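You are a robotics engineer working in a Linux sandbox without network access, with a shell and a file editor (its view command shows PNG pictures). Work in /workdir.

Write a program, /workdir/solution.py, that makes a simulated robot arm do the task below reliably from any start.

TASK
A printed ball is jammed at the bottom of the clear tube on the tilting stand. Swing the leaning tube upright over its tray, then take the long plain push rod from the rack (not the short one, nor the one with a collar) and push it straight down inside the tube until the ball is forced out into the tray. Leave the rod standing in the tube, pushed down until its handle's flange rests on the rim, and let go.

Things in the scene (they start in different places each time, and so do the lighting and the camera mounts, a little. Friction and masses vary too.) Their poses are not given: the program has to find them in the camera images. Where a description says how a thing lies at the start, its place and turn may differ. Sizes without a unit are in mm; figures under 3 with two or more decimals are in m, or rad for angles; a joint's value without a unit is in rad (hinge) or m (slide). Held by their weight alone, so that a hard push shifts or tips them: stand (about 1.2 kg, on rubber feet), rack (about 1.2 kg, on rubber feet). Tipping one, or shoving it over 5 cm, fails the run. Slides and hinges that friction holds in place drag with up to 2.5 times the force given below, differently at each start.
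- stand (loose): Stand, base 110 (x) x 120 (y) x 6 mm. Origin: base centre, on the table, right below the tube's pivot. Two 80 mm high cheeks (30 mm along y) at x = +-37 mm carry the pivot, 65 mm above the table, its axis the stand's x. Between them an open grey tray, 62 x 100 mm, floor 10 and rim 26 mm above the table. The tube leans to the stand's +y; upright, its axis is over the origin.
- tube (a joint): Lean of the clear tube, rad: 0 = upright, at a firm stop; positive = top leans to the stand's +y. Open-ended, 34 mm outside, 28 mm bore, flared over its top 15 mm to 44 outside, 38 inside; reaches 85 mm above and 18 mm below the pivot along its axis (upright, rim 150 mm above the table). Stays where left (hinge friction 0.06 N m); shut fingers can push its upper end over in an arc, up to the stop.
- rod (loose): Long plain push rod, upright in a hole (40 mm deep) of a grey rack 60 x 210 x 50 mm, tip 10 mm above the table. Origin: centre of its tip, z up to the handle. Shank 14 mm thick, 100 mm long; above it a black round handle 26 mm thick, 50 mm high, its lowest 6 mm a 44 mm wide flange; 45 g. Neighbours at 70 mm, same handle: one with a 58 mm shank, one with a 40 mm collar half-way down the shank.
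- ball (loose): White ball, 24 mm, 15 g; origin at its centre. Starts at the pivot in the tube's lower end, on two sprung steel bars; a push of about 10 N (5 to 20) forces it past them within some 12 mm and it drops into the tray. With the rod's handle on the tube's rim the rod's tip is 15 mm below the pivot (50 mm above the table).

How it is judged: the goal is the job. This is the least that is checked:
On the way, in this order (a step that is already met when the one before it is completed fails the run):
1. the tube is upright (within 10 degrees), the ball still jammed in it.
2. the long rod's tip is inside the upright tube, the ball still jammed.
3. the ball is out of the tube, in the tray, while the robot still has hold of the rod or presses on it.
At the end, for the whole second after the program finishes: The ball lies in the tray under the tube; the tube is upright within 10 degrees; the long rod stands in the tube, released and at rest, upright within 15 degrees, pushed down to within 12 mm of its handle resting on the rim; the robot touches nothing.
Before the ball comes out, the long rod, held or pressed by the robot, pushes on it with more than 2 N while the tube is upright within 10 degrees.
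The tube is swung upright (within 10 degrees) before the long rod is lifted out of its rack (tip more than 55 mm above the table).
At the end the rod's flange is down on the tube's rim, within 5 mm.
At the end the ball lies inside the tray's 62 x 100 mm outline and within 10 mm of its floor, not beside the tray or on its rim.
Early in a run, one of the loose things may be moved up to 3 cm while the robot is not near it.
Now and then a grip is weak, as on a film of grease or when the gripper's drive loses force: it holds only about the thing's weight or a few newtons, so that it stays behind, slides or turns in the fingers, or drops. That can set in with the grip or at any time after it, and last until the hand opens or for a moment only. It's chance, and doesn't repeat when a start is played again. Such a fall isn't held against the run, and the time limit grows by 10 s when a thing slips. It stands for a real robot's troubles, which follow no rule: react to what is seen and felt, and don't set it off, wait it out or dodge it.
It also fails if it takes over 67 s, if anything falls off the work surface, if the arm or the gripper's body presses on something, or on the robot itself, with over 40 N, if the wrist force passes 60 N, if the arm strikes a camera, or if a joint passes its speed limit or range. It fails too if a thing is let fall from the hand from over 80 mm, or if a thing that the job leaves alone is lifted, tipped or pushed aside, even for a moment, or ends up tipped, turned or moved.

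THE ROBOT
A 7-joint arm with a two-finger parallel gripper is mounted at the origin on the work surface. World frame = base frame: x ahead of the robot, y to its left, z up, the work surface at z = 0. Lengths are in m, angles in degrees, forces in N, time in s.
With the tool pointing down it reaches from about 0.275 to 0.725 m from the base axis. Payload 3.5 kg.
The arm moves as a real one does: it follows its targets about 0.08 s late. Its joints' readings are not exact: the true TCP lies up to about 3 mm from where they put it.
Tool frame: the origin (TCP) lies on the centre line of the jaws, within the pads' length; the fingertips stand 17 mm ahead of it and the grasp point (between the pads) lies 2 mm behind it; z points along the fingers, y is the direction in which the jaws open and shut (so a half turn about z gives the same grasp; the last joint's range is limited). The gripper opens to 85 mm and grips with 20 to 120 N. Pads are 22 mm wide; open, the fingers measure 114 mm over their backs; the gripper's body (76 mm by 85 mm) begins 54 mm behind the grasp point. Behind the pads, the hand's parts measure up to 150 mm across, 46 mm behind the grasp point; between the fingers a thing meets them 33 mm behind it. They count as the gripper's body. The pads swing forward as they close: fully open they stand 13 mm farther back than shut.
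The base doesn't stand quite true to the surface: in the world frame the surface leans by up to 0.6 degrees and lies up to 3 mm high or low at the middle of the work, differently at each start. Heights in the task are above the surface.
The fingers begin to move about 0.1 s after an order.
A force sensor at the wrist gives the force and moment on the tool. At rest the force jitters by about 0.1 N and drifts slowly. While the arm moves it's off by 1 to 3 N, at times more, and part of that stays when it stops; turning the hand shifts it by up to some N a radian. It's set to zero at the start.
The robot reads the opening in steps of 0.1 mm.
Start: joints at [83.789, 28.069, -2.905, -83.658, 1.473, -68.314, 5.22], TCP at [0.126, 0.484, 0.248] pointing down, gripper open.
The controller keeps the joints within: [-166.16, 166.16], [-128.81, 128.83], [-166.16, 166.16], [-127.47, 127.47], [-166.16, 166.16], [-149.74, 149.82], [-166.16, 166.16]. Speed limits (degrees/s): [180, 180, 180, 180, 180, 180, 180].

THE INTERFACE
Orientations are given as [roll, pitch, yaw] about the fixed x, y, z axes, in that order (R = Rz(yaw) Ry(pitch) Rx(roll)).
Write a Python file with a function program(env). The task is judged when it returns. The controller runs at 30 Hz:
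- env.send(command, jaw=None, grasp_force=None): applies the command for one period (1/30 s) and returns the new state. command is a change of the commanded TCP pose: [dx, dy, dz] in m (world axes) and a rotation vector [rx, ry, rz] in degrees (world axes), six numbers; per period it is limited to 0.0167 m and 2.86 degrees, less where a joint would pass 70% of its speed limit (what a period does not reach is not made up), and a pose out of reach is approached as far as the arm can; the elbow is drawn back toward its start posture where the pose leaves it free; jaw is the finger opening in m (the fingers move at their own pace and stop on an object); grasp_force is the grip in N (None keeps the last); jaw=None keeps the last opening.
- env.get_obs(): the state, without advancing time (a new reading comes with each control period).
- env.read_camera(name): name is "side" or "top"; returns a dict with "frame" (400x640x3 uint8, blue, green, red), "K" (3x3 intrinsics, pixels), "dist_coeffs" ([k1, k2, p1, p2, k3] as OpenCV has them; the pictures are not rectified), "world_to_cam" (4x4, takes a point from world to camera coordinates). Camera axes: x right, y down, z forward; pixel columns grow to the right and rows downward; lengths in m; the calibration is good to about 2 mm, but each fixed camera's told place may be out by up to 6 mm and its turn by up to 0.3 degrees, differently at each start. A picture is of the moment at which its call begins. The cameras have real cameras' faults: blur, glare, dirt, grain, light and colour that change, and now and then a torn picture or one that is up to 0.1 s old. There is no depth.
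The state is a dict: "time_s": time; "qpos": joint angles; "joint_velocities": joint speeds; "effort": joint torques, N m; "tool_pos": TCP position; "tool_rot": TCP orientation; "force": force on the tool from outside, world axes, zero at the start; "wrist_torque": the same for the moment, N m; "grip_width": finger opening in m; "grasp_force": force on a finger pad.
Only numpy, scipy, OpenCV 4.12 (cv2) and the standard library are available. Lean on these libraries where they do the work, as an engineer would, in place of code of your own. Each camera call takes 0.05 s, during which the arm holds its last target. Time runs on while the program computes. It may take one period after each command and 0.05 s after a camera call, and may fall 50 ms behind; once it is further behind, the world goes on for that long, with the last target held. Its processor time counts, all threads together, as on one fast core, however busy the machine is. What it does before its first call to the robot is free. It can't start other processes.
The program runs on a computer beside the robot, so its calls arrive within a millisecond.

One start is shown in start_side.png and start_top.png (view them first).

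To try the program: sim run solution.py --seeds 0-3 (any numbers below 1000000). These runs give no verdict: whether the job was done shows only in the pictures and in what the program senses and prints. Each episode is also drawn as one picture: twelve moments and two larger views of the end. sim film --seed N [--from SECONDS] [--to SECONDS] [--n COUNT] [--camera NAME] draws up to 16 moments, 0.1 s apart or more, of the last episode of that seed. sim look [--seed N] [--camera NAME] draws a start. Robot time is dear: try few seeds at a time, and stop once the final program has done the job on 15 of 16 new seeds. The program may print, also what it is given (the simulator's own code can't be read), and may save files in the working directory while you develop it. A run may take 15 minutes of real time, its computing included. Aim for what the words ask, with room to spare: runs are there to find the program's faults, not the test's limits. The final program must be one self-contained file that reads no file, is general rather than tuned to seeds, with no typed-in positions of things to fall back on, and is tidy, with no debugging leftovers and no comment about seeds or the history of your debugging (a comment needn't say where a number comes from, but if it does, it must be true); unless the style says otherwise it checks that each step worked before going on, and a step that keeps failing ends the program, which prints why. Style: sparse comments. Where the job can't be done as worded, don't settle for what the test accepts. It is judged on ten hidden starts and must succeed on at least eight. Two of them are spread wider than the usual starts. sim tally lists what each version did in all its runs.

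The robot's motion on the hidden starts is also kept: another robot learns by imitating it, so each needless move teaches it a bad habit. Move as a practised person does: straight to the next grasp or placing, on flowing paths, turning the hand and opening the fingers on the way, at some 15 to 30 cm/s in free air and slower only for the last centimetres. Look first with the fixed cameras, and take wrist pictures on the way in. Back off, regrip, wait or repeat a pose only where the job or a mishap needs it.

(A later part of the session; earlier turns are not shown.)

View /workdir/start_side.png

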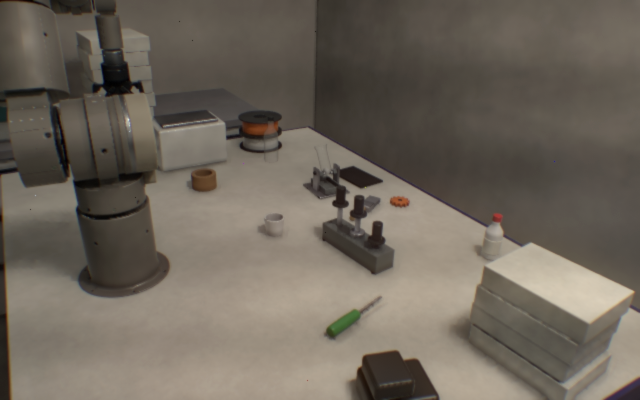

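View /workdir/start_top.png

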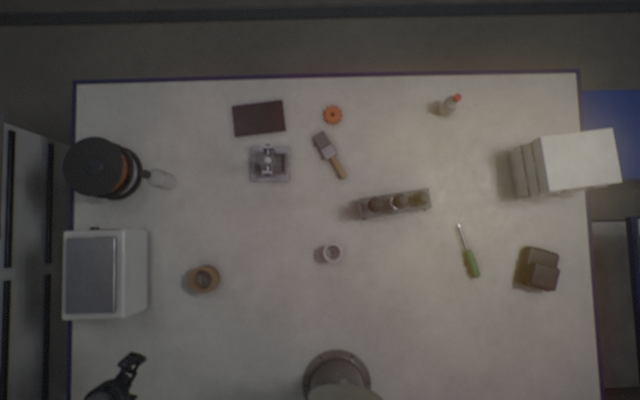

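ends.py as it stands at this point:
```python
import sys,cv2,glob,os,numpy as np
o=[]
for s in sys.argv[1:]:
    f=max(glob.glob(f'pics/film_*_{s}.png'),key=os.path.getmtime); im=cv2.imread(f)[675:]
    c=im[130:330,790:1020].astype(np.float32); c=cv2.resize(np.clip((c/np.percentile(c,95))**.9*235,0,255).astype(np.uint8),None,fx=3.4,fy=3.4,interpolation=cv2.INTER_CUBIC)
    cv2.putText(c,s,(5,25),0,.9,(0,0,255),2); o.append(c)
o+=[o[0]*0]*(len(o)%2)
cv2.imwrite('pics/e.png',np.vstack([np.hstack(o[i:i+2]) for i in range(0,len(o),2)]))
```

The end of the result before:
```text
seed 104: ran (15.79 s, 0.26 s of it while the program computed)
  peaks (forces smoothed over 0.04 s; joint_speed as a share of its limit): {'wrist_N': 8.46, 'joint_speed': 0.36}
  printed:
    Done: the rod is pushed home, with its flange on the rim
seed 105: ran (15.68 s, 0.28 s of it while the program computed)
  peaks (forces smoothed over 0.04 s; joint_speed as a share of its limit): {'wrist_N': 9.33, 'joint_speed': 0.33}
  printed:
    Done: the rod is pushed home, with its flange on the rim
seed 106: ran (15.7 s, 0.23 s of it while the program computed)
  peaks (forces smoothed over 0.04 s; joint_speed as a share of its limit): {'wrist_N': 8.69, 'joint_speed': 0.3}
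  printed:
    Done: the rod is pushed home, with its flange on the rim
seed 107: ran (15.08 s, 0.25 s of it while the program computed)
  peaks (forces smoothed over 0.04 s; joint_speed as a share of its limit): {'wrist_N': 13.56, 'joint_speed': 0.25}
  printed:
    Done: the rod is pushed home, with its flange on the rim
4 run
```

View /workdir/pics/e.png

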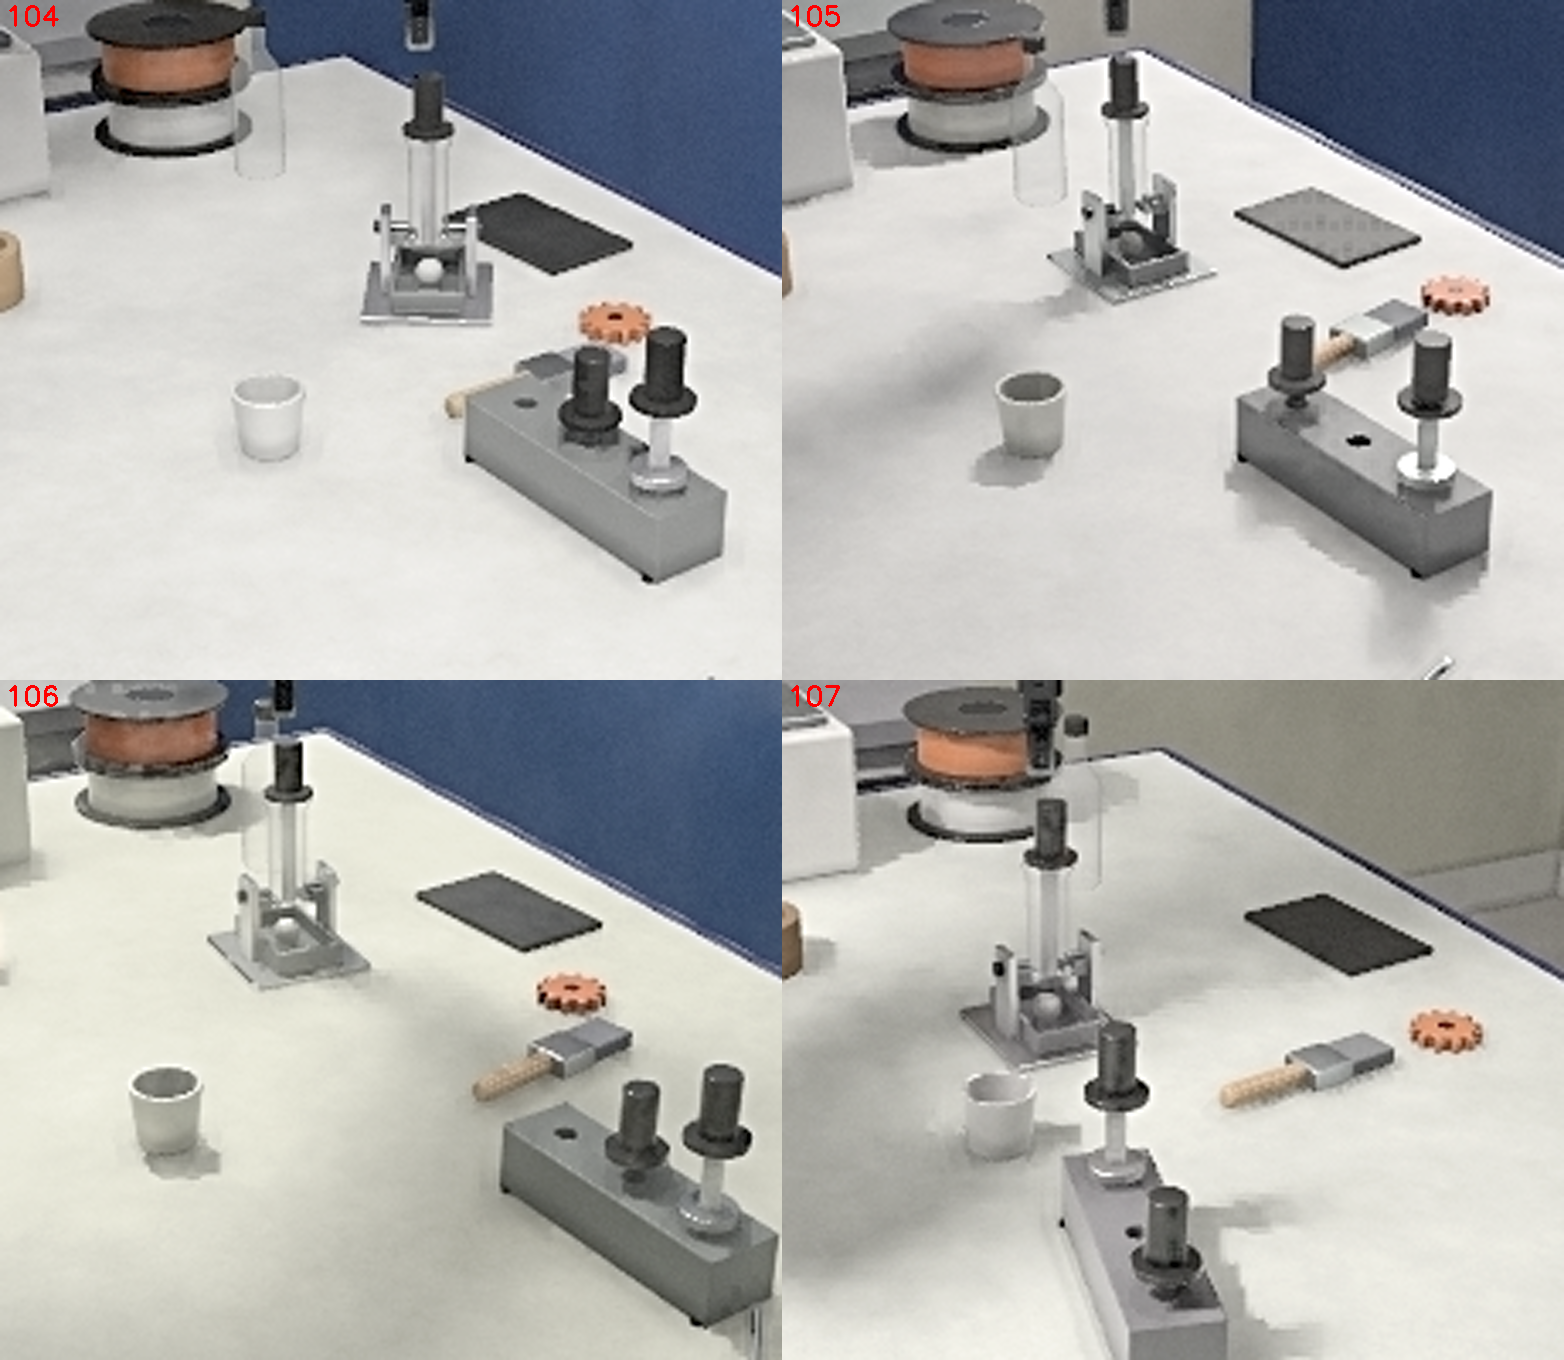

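```bash
cd /workdir && sim run solution.py --seeds 108-111 | grep -v drawn; python3 ends.py 108 109 110 111
```

View /workdir/pics/e.png

```text
seed 108: ran (14.66 s, 0.23 s of it while the program computed)
  peaks (forces smoothed over 0.04 s; joint_speed as a share of its limit): {'wrist_N': 12.59, 'joint_speed': 0.24}
  printed:
    Done: the rod is pushed home, with its flange on the rim
seed 109: ran (14.67 s, 0.24 s of it while the program computed)
  peaks (forces smoothed over 0.04 s; joint_speed as a share of its limit): {'wrist_N': 11.8, 'joint_speed': 0.23}
  printed:
    Done: the rod is pushed home, with its flange on the rim
seed 110: ran (14.56 s, 0.23 s of it while the program computed)
  peaks (forces smoothed over 0.04 s; joint_speed as a share of its limit): {'wrist_N': 11.17, 'joint_speed': 0.26}
  printed:
    Done: the rod is pushed home, with its flange on the rim
seed 111: ran (15.95 s, 0.25 s of it while the program computed)
  peaks (forces smoothed over 0.04 s; joint_speed as a share of its limit): {'wrist_N': 16.18, 'joint_speed': 0.23}
  printed:
    Done: the rod is pushed home, with its flange on the rim
4 run
```

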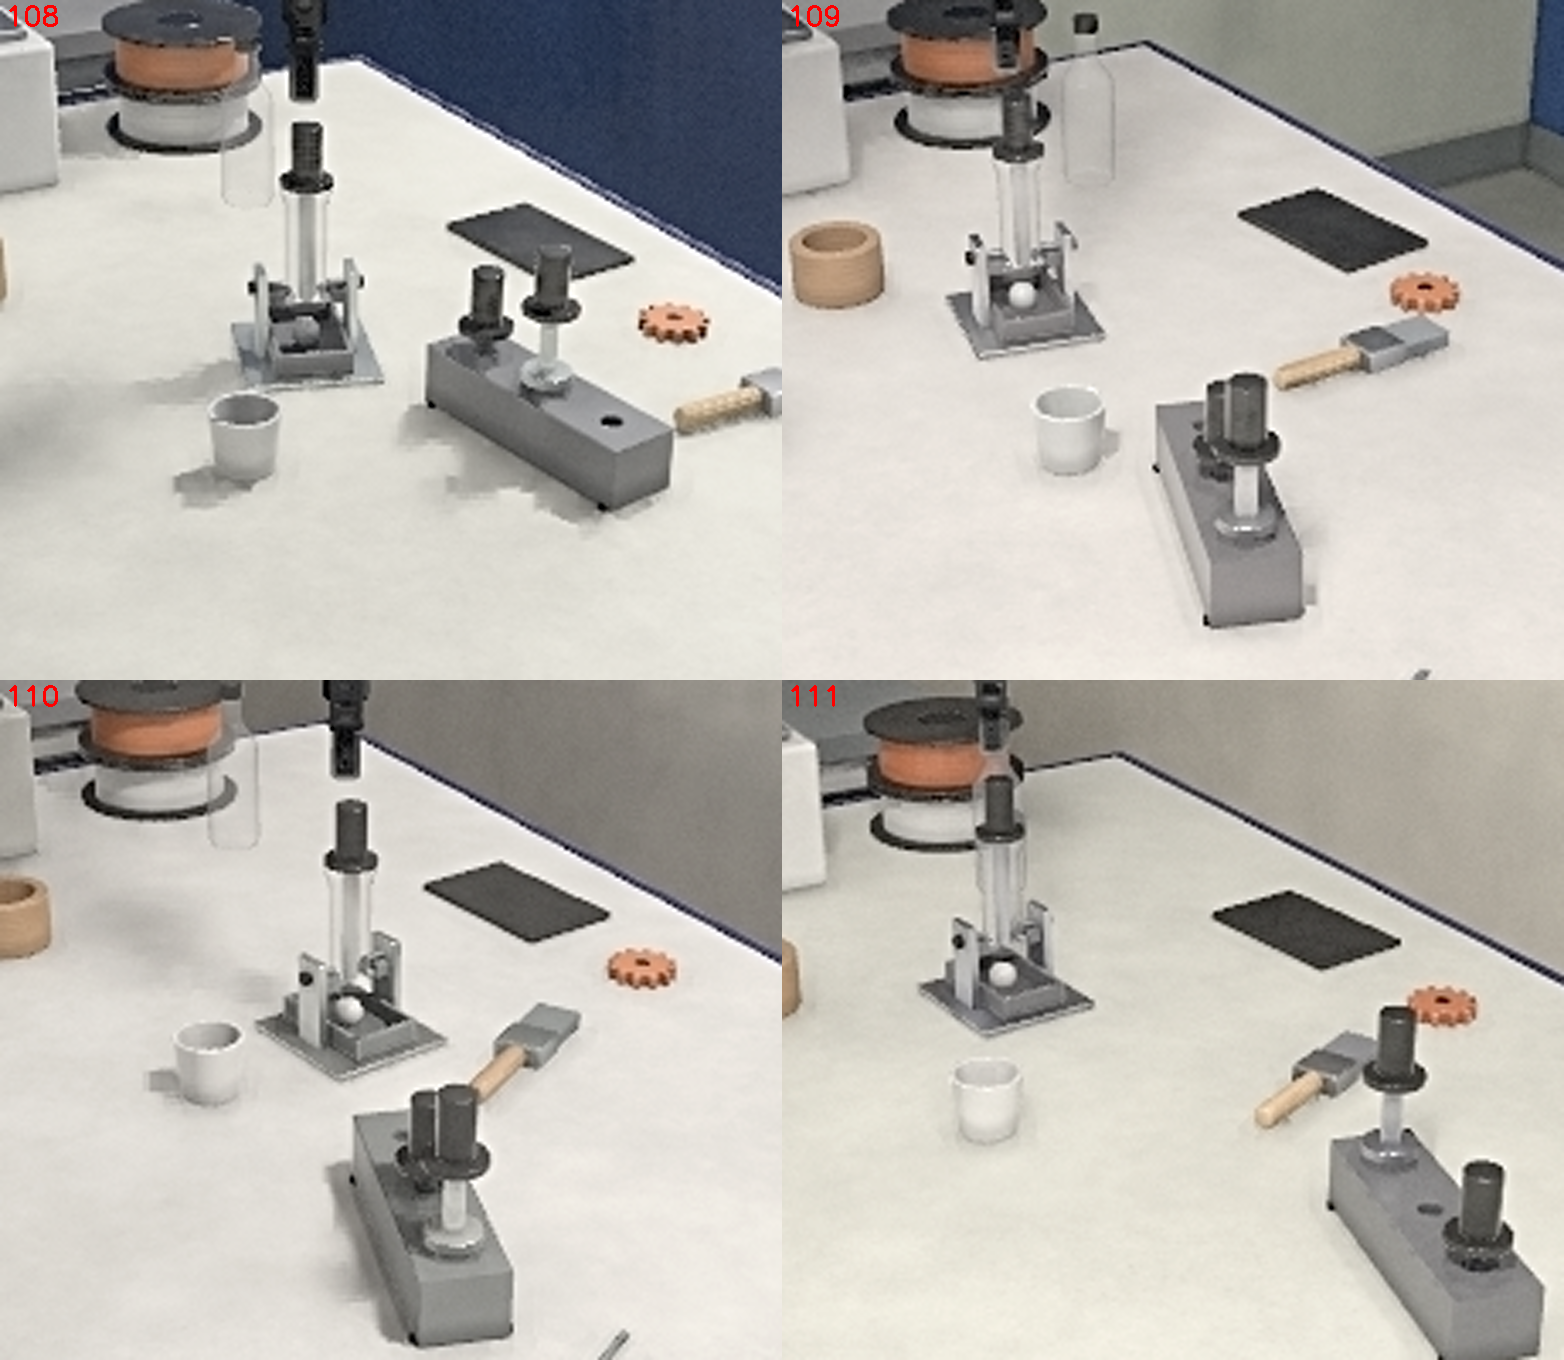

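```bash
cd /workdir && sim run solution.py --seeds 112-115 | grep -v drawn; python3 ends.py 112 113 114 115
```

View /workdir/pics/e.png

```text
seed 112: ran (16.29 s, 0.23 s of it while the program computed)
  peaks (forces smoothed over 0.04 s; joint_speed as a share of its limit): {'wrist_N': 12.81, 'joint_speed': 0.27}
  printed:
    Done: the rod is pushed home, with its flange on the rim
seed 113: ran (14.42 s, 0.25 s of it while the program computed)
  peaks (forces smoothed over 0.04 s; joint_speed as a share of its limit): {'wrist_N': 8.85, 'joint_speed': 0.23}
  printed:
    Done: the rod is pushed home, with its flange on the rim
seed 114: ran (16.75 s, 0.25 s of it while the program computed)
  peaks (forces smoothed over 0.04 s; joint_speed as a share of its limit): {'wrist_N': 9.11, 'joint_speed': 0.29}
  printed:
    Done: the rod is pushed home, with its flange on the rim
seed 115: ran (15.36 s, 0.26 s of it while the program computed)
  peaks (forces smoothed over 0.04 s; joint_speed as a share of its limit): {'wrist_N': 13.44, 'joint_speed': 0.45}
  printed:
    Done: the rod is pushed home, with its flange on the rim
4 run
```

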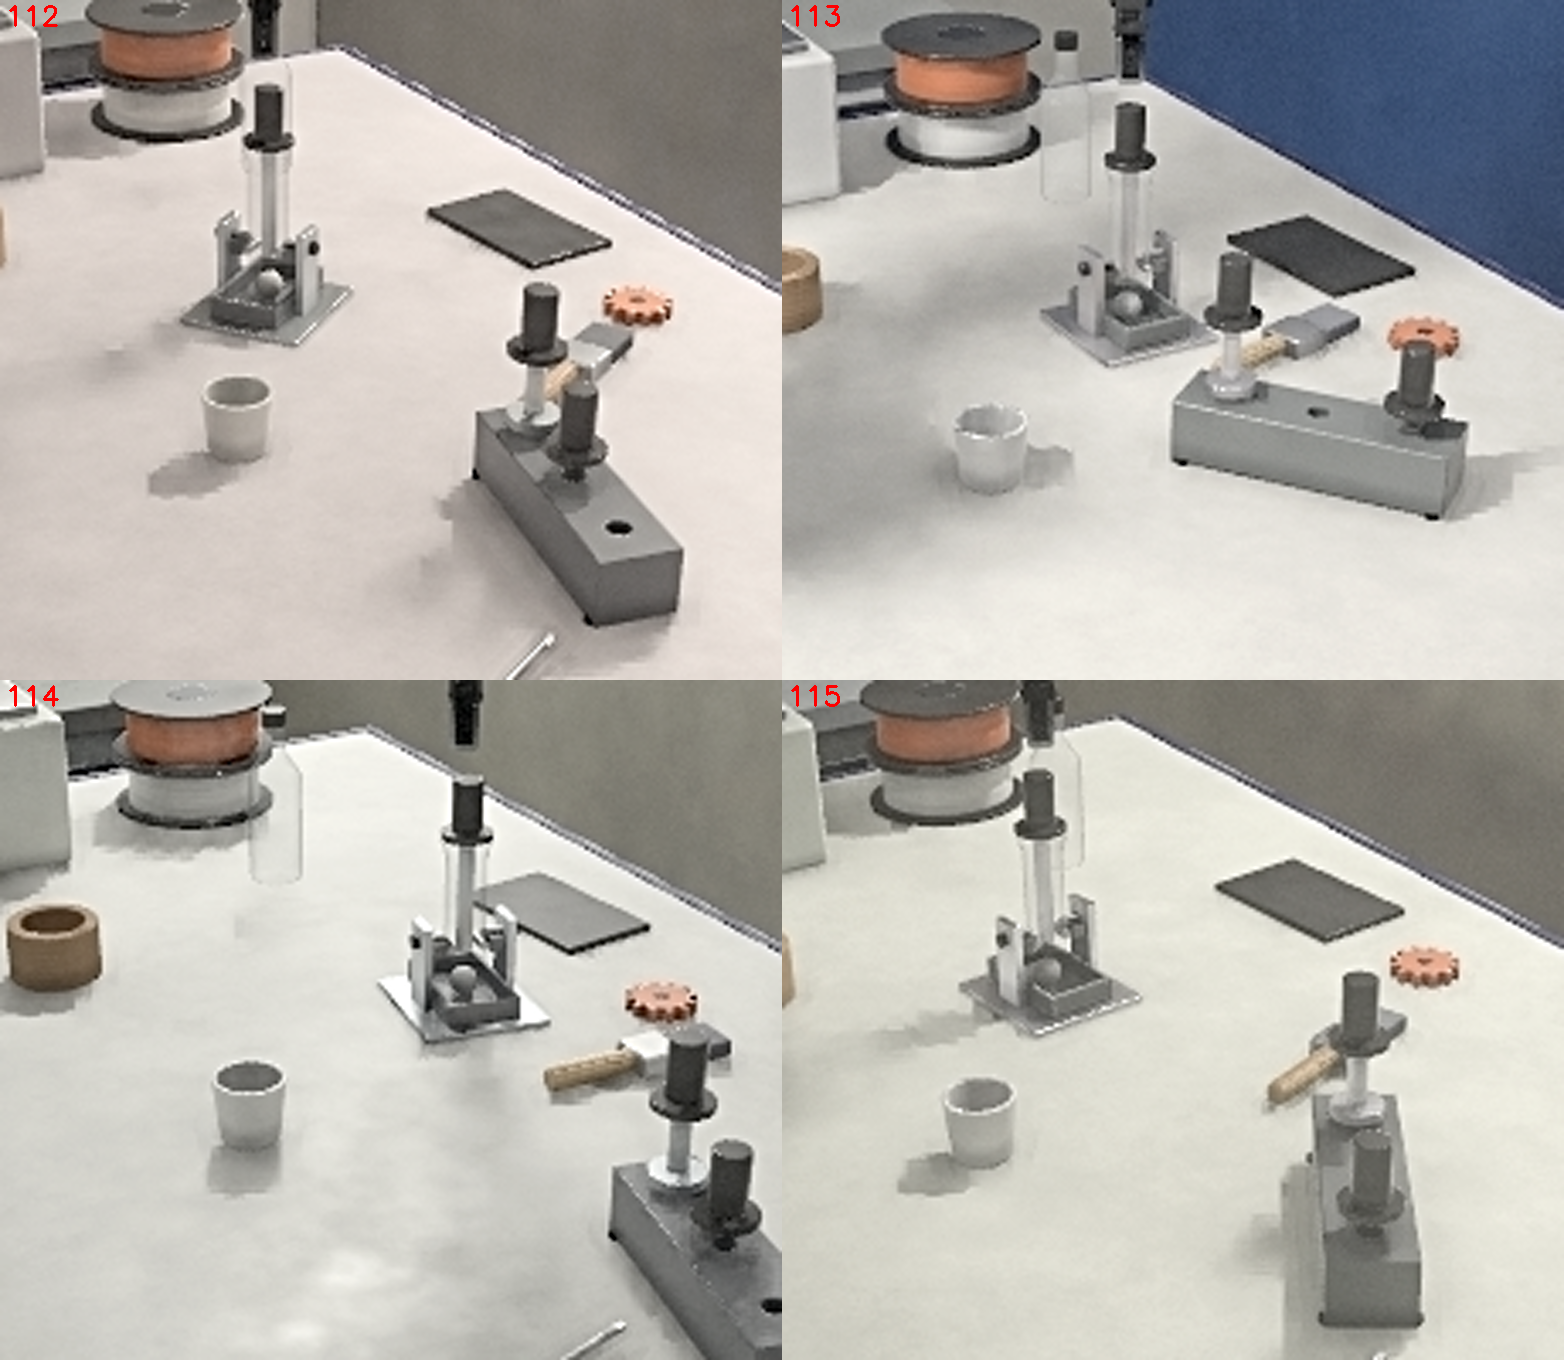

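```bash
cd /workdir && sim run solution.py --seeds 116-119 | grep -v drawn; python3 ends.py 116 117 118 119; sim tally | tail -8; python3 -m pyflakes solution.py 2>&1 | head; grep -n -E 'open\(|pickle|seed|log\(' solution.py; wc -l solution.py
```

View /workdir/pics/e.png

```text
seed 116: ran (14.67 s, 0.2 s of it while the program computed)
  peaks (forces smoothed over 0.04 s; joint_speed as a share of its limit): {'wrist_N': 9.53, 'joint_speed': 0.25}
  printed:
    Done: the rod is pushed home, with its flange on the rim
seed 117: ran (15.27 s, 0.23 s of it while the program computed)
  peaks (forces smoothed over 0.04 s; joint_speed as a share of its limit): {'wrist_N': 15.21, 'joint_speed': 0.24}
  printed:
    Done: the rod is pushed home, with its flange on the rim
seed 118: ran (15.44 s, 0.24 s of it while the program computed)
  peaks (forces smoothed over 0.04 s; joint_speed as a share of its limit): {'wrist_N': 9.55, 'joint_speed': 0.31}
  printed:
    Done: the rod is pushed home, with its flange on the rim
seed 119: ran (15.45 s, 0.28 s of it while the program computed)
  peaks (forces smoothed over 0.04 s; joint_speed as a share of its limit): {'wrist_N': 12.86, 'joint_speed': 0.23}
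  printed:
    Done: the rod is pushed home, with its flange on the rim
4 run
version 16, dev.py: 1 runs, on seeds 31; peak wrist force 22 N, highest fall 163 mm, largest shift of a thing to be left alone 23 mm
version 17, dev.py: 1 runs, on seeds 34; peak wrist force 21 N, highest fall 32 mm, largest shift of a thing to be left alone 0 mm
version 18, solution.py: 4 runs, on seeds 100-103; peak wrist force 14 N, highest fall 51 mm, largest shift of a thing to be left alone 0 mm
version 19, dev.py: 1 runs, on seeds 103; peak wrist force 18 N, highest fall 25 mm, largest shift of a thing to be left alone 0 mm
version 20, dev.py: 1 runs, on seeds 103; peak wrist force 9 N, highest fall 18 mm, largest shift of a thing to be left alone 0 mm
version 21, dev.py: 1 runs, on seeds 103; peak wrist force 12 N, highest fall 33 mm, largest shift of a thing to be left alone 0 mm
version 22, dev.py: 1 runs, on seeds 4; peak wrist force 8 N, highest fall 158 mm, largest shift of a thing to be left alone 12 mm
version 23, solution.py as it stands: 16 runs, on seeds 104-119; peak wrist force 16 N, highest fall 40 mm, largest shift of a thing to be left alone 0 mm
85:        ratio = np.log(now / then)
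99:        return np.log(cv2.remap(self.grey, uv, None, cv2.INTER_LINEAR, borderMode=cv2.BORDER_REPLICATE) + 5)
220:        self.gain = float(contrast + np.log(w).sum())
263:    grey = np.log(cv2.GaussianBlur(view.grey, (3, 3), 0.6) + 5)
397:    grey = np.log(np.maximum(cv2.remap(view.grey, uv, None, cv2.INTER_CUBIC), 0) + 5).reshape(2, 3, -1)
1179 solution.py
```

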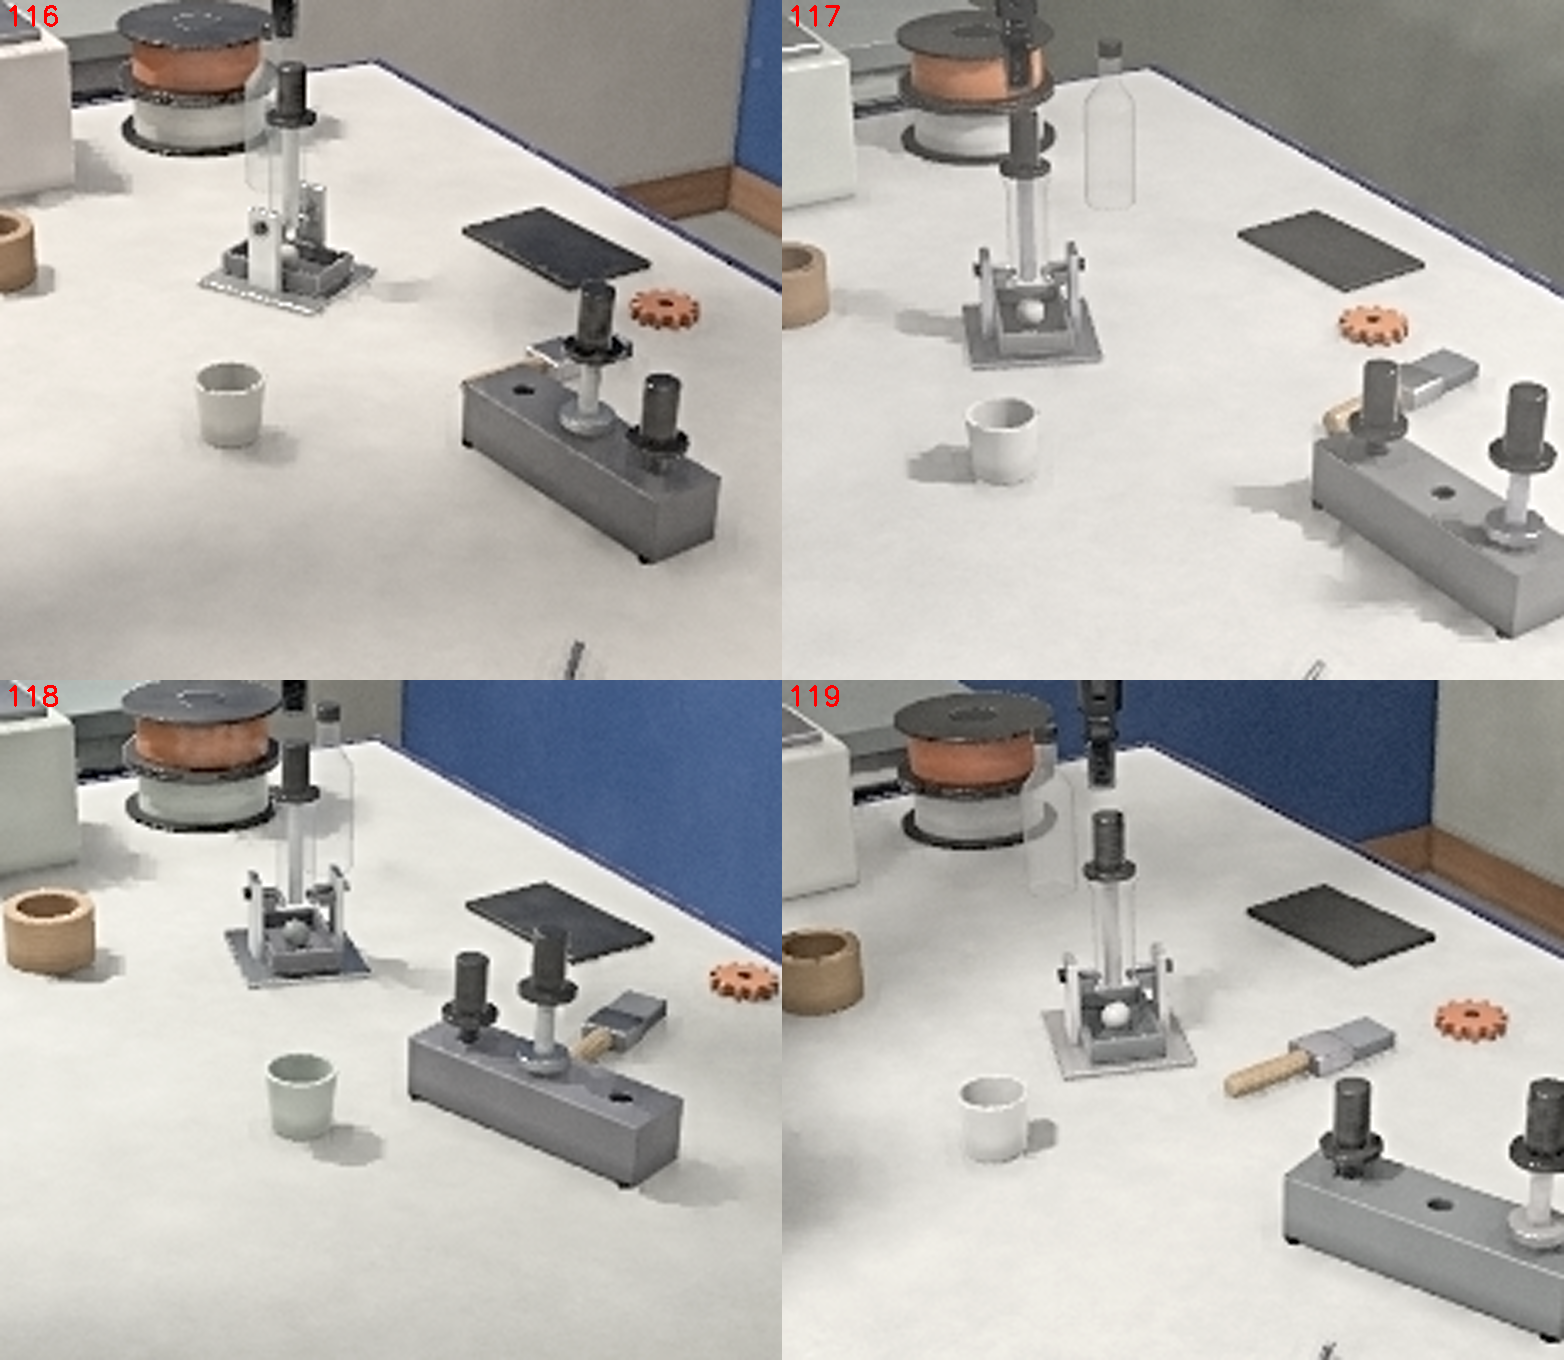

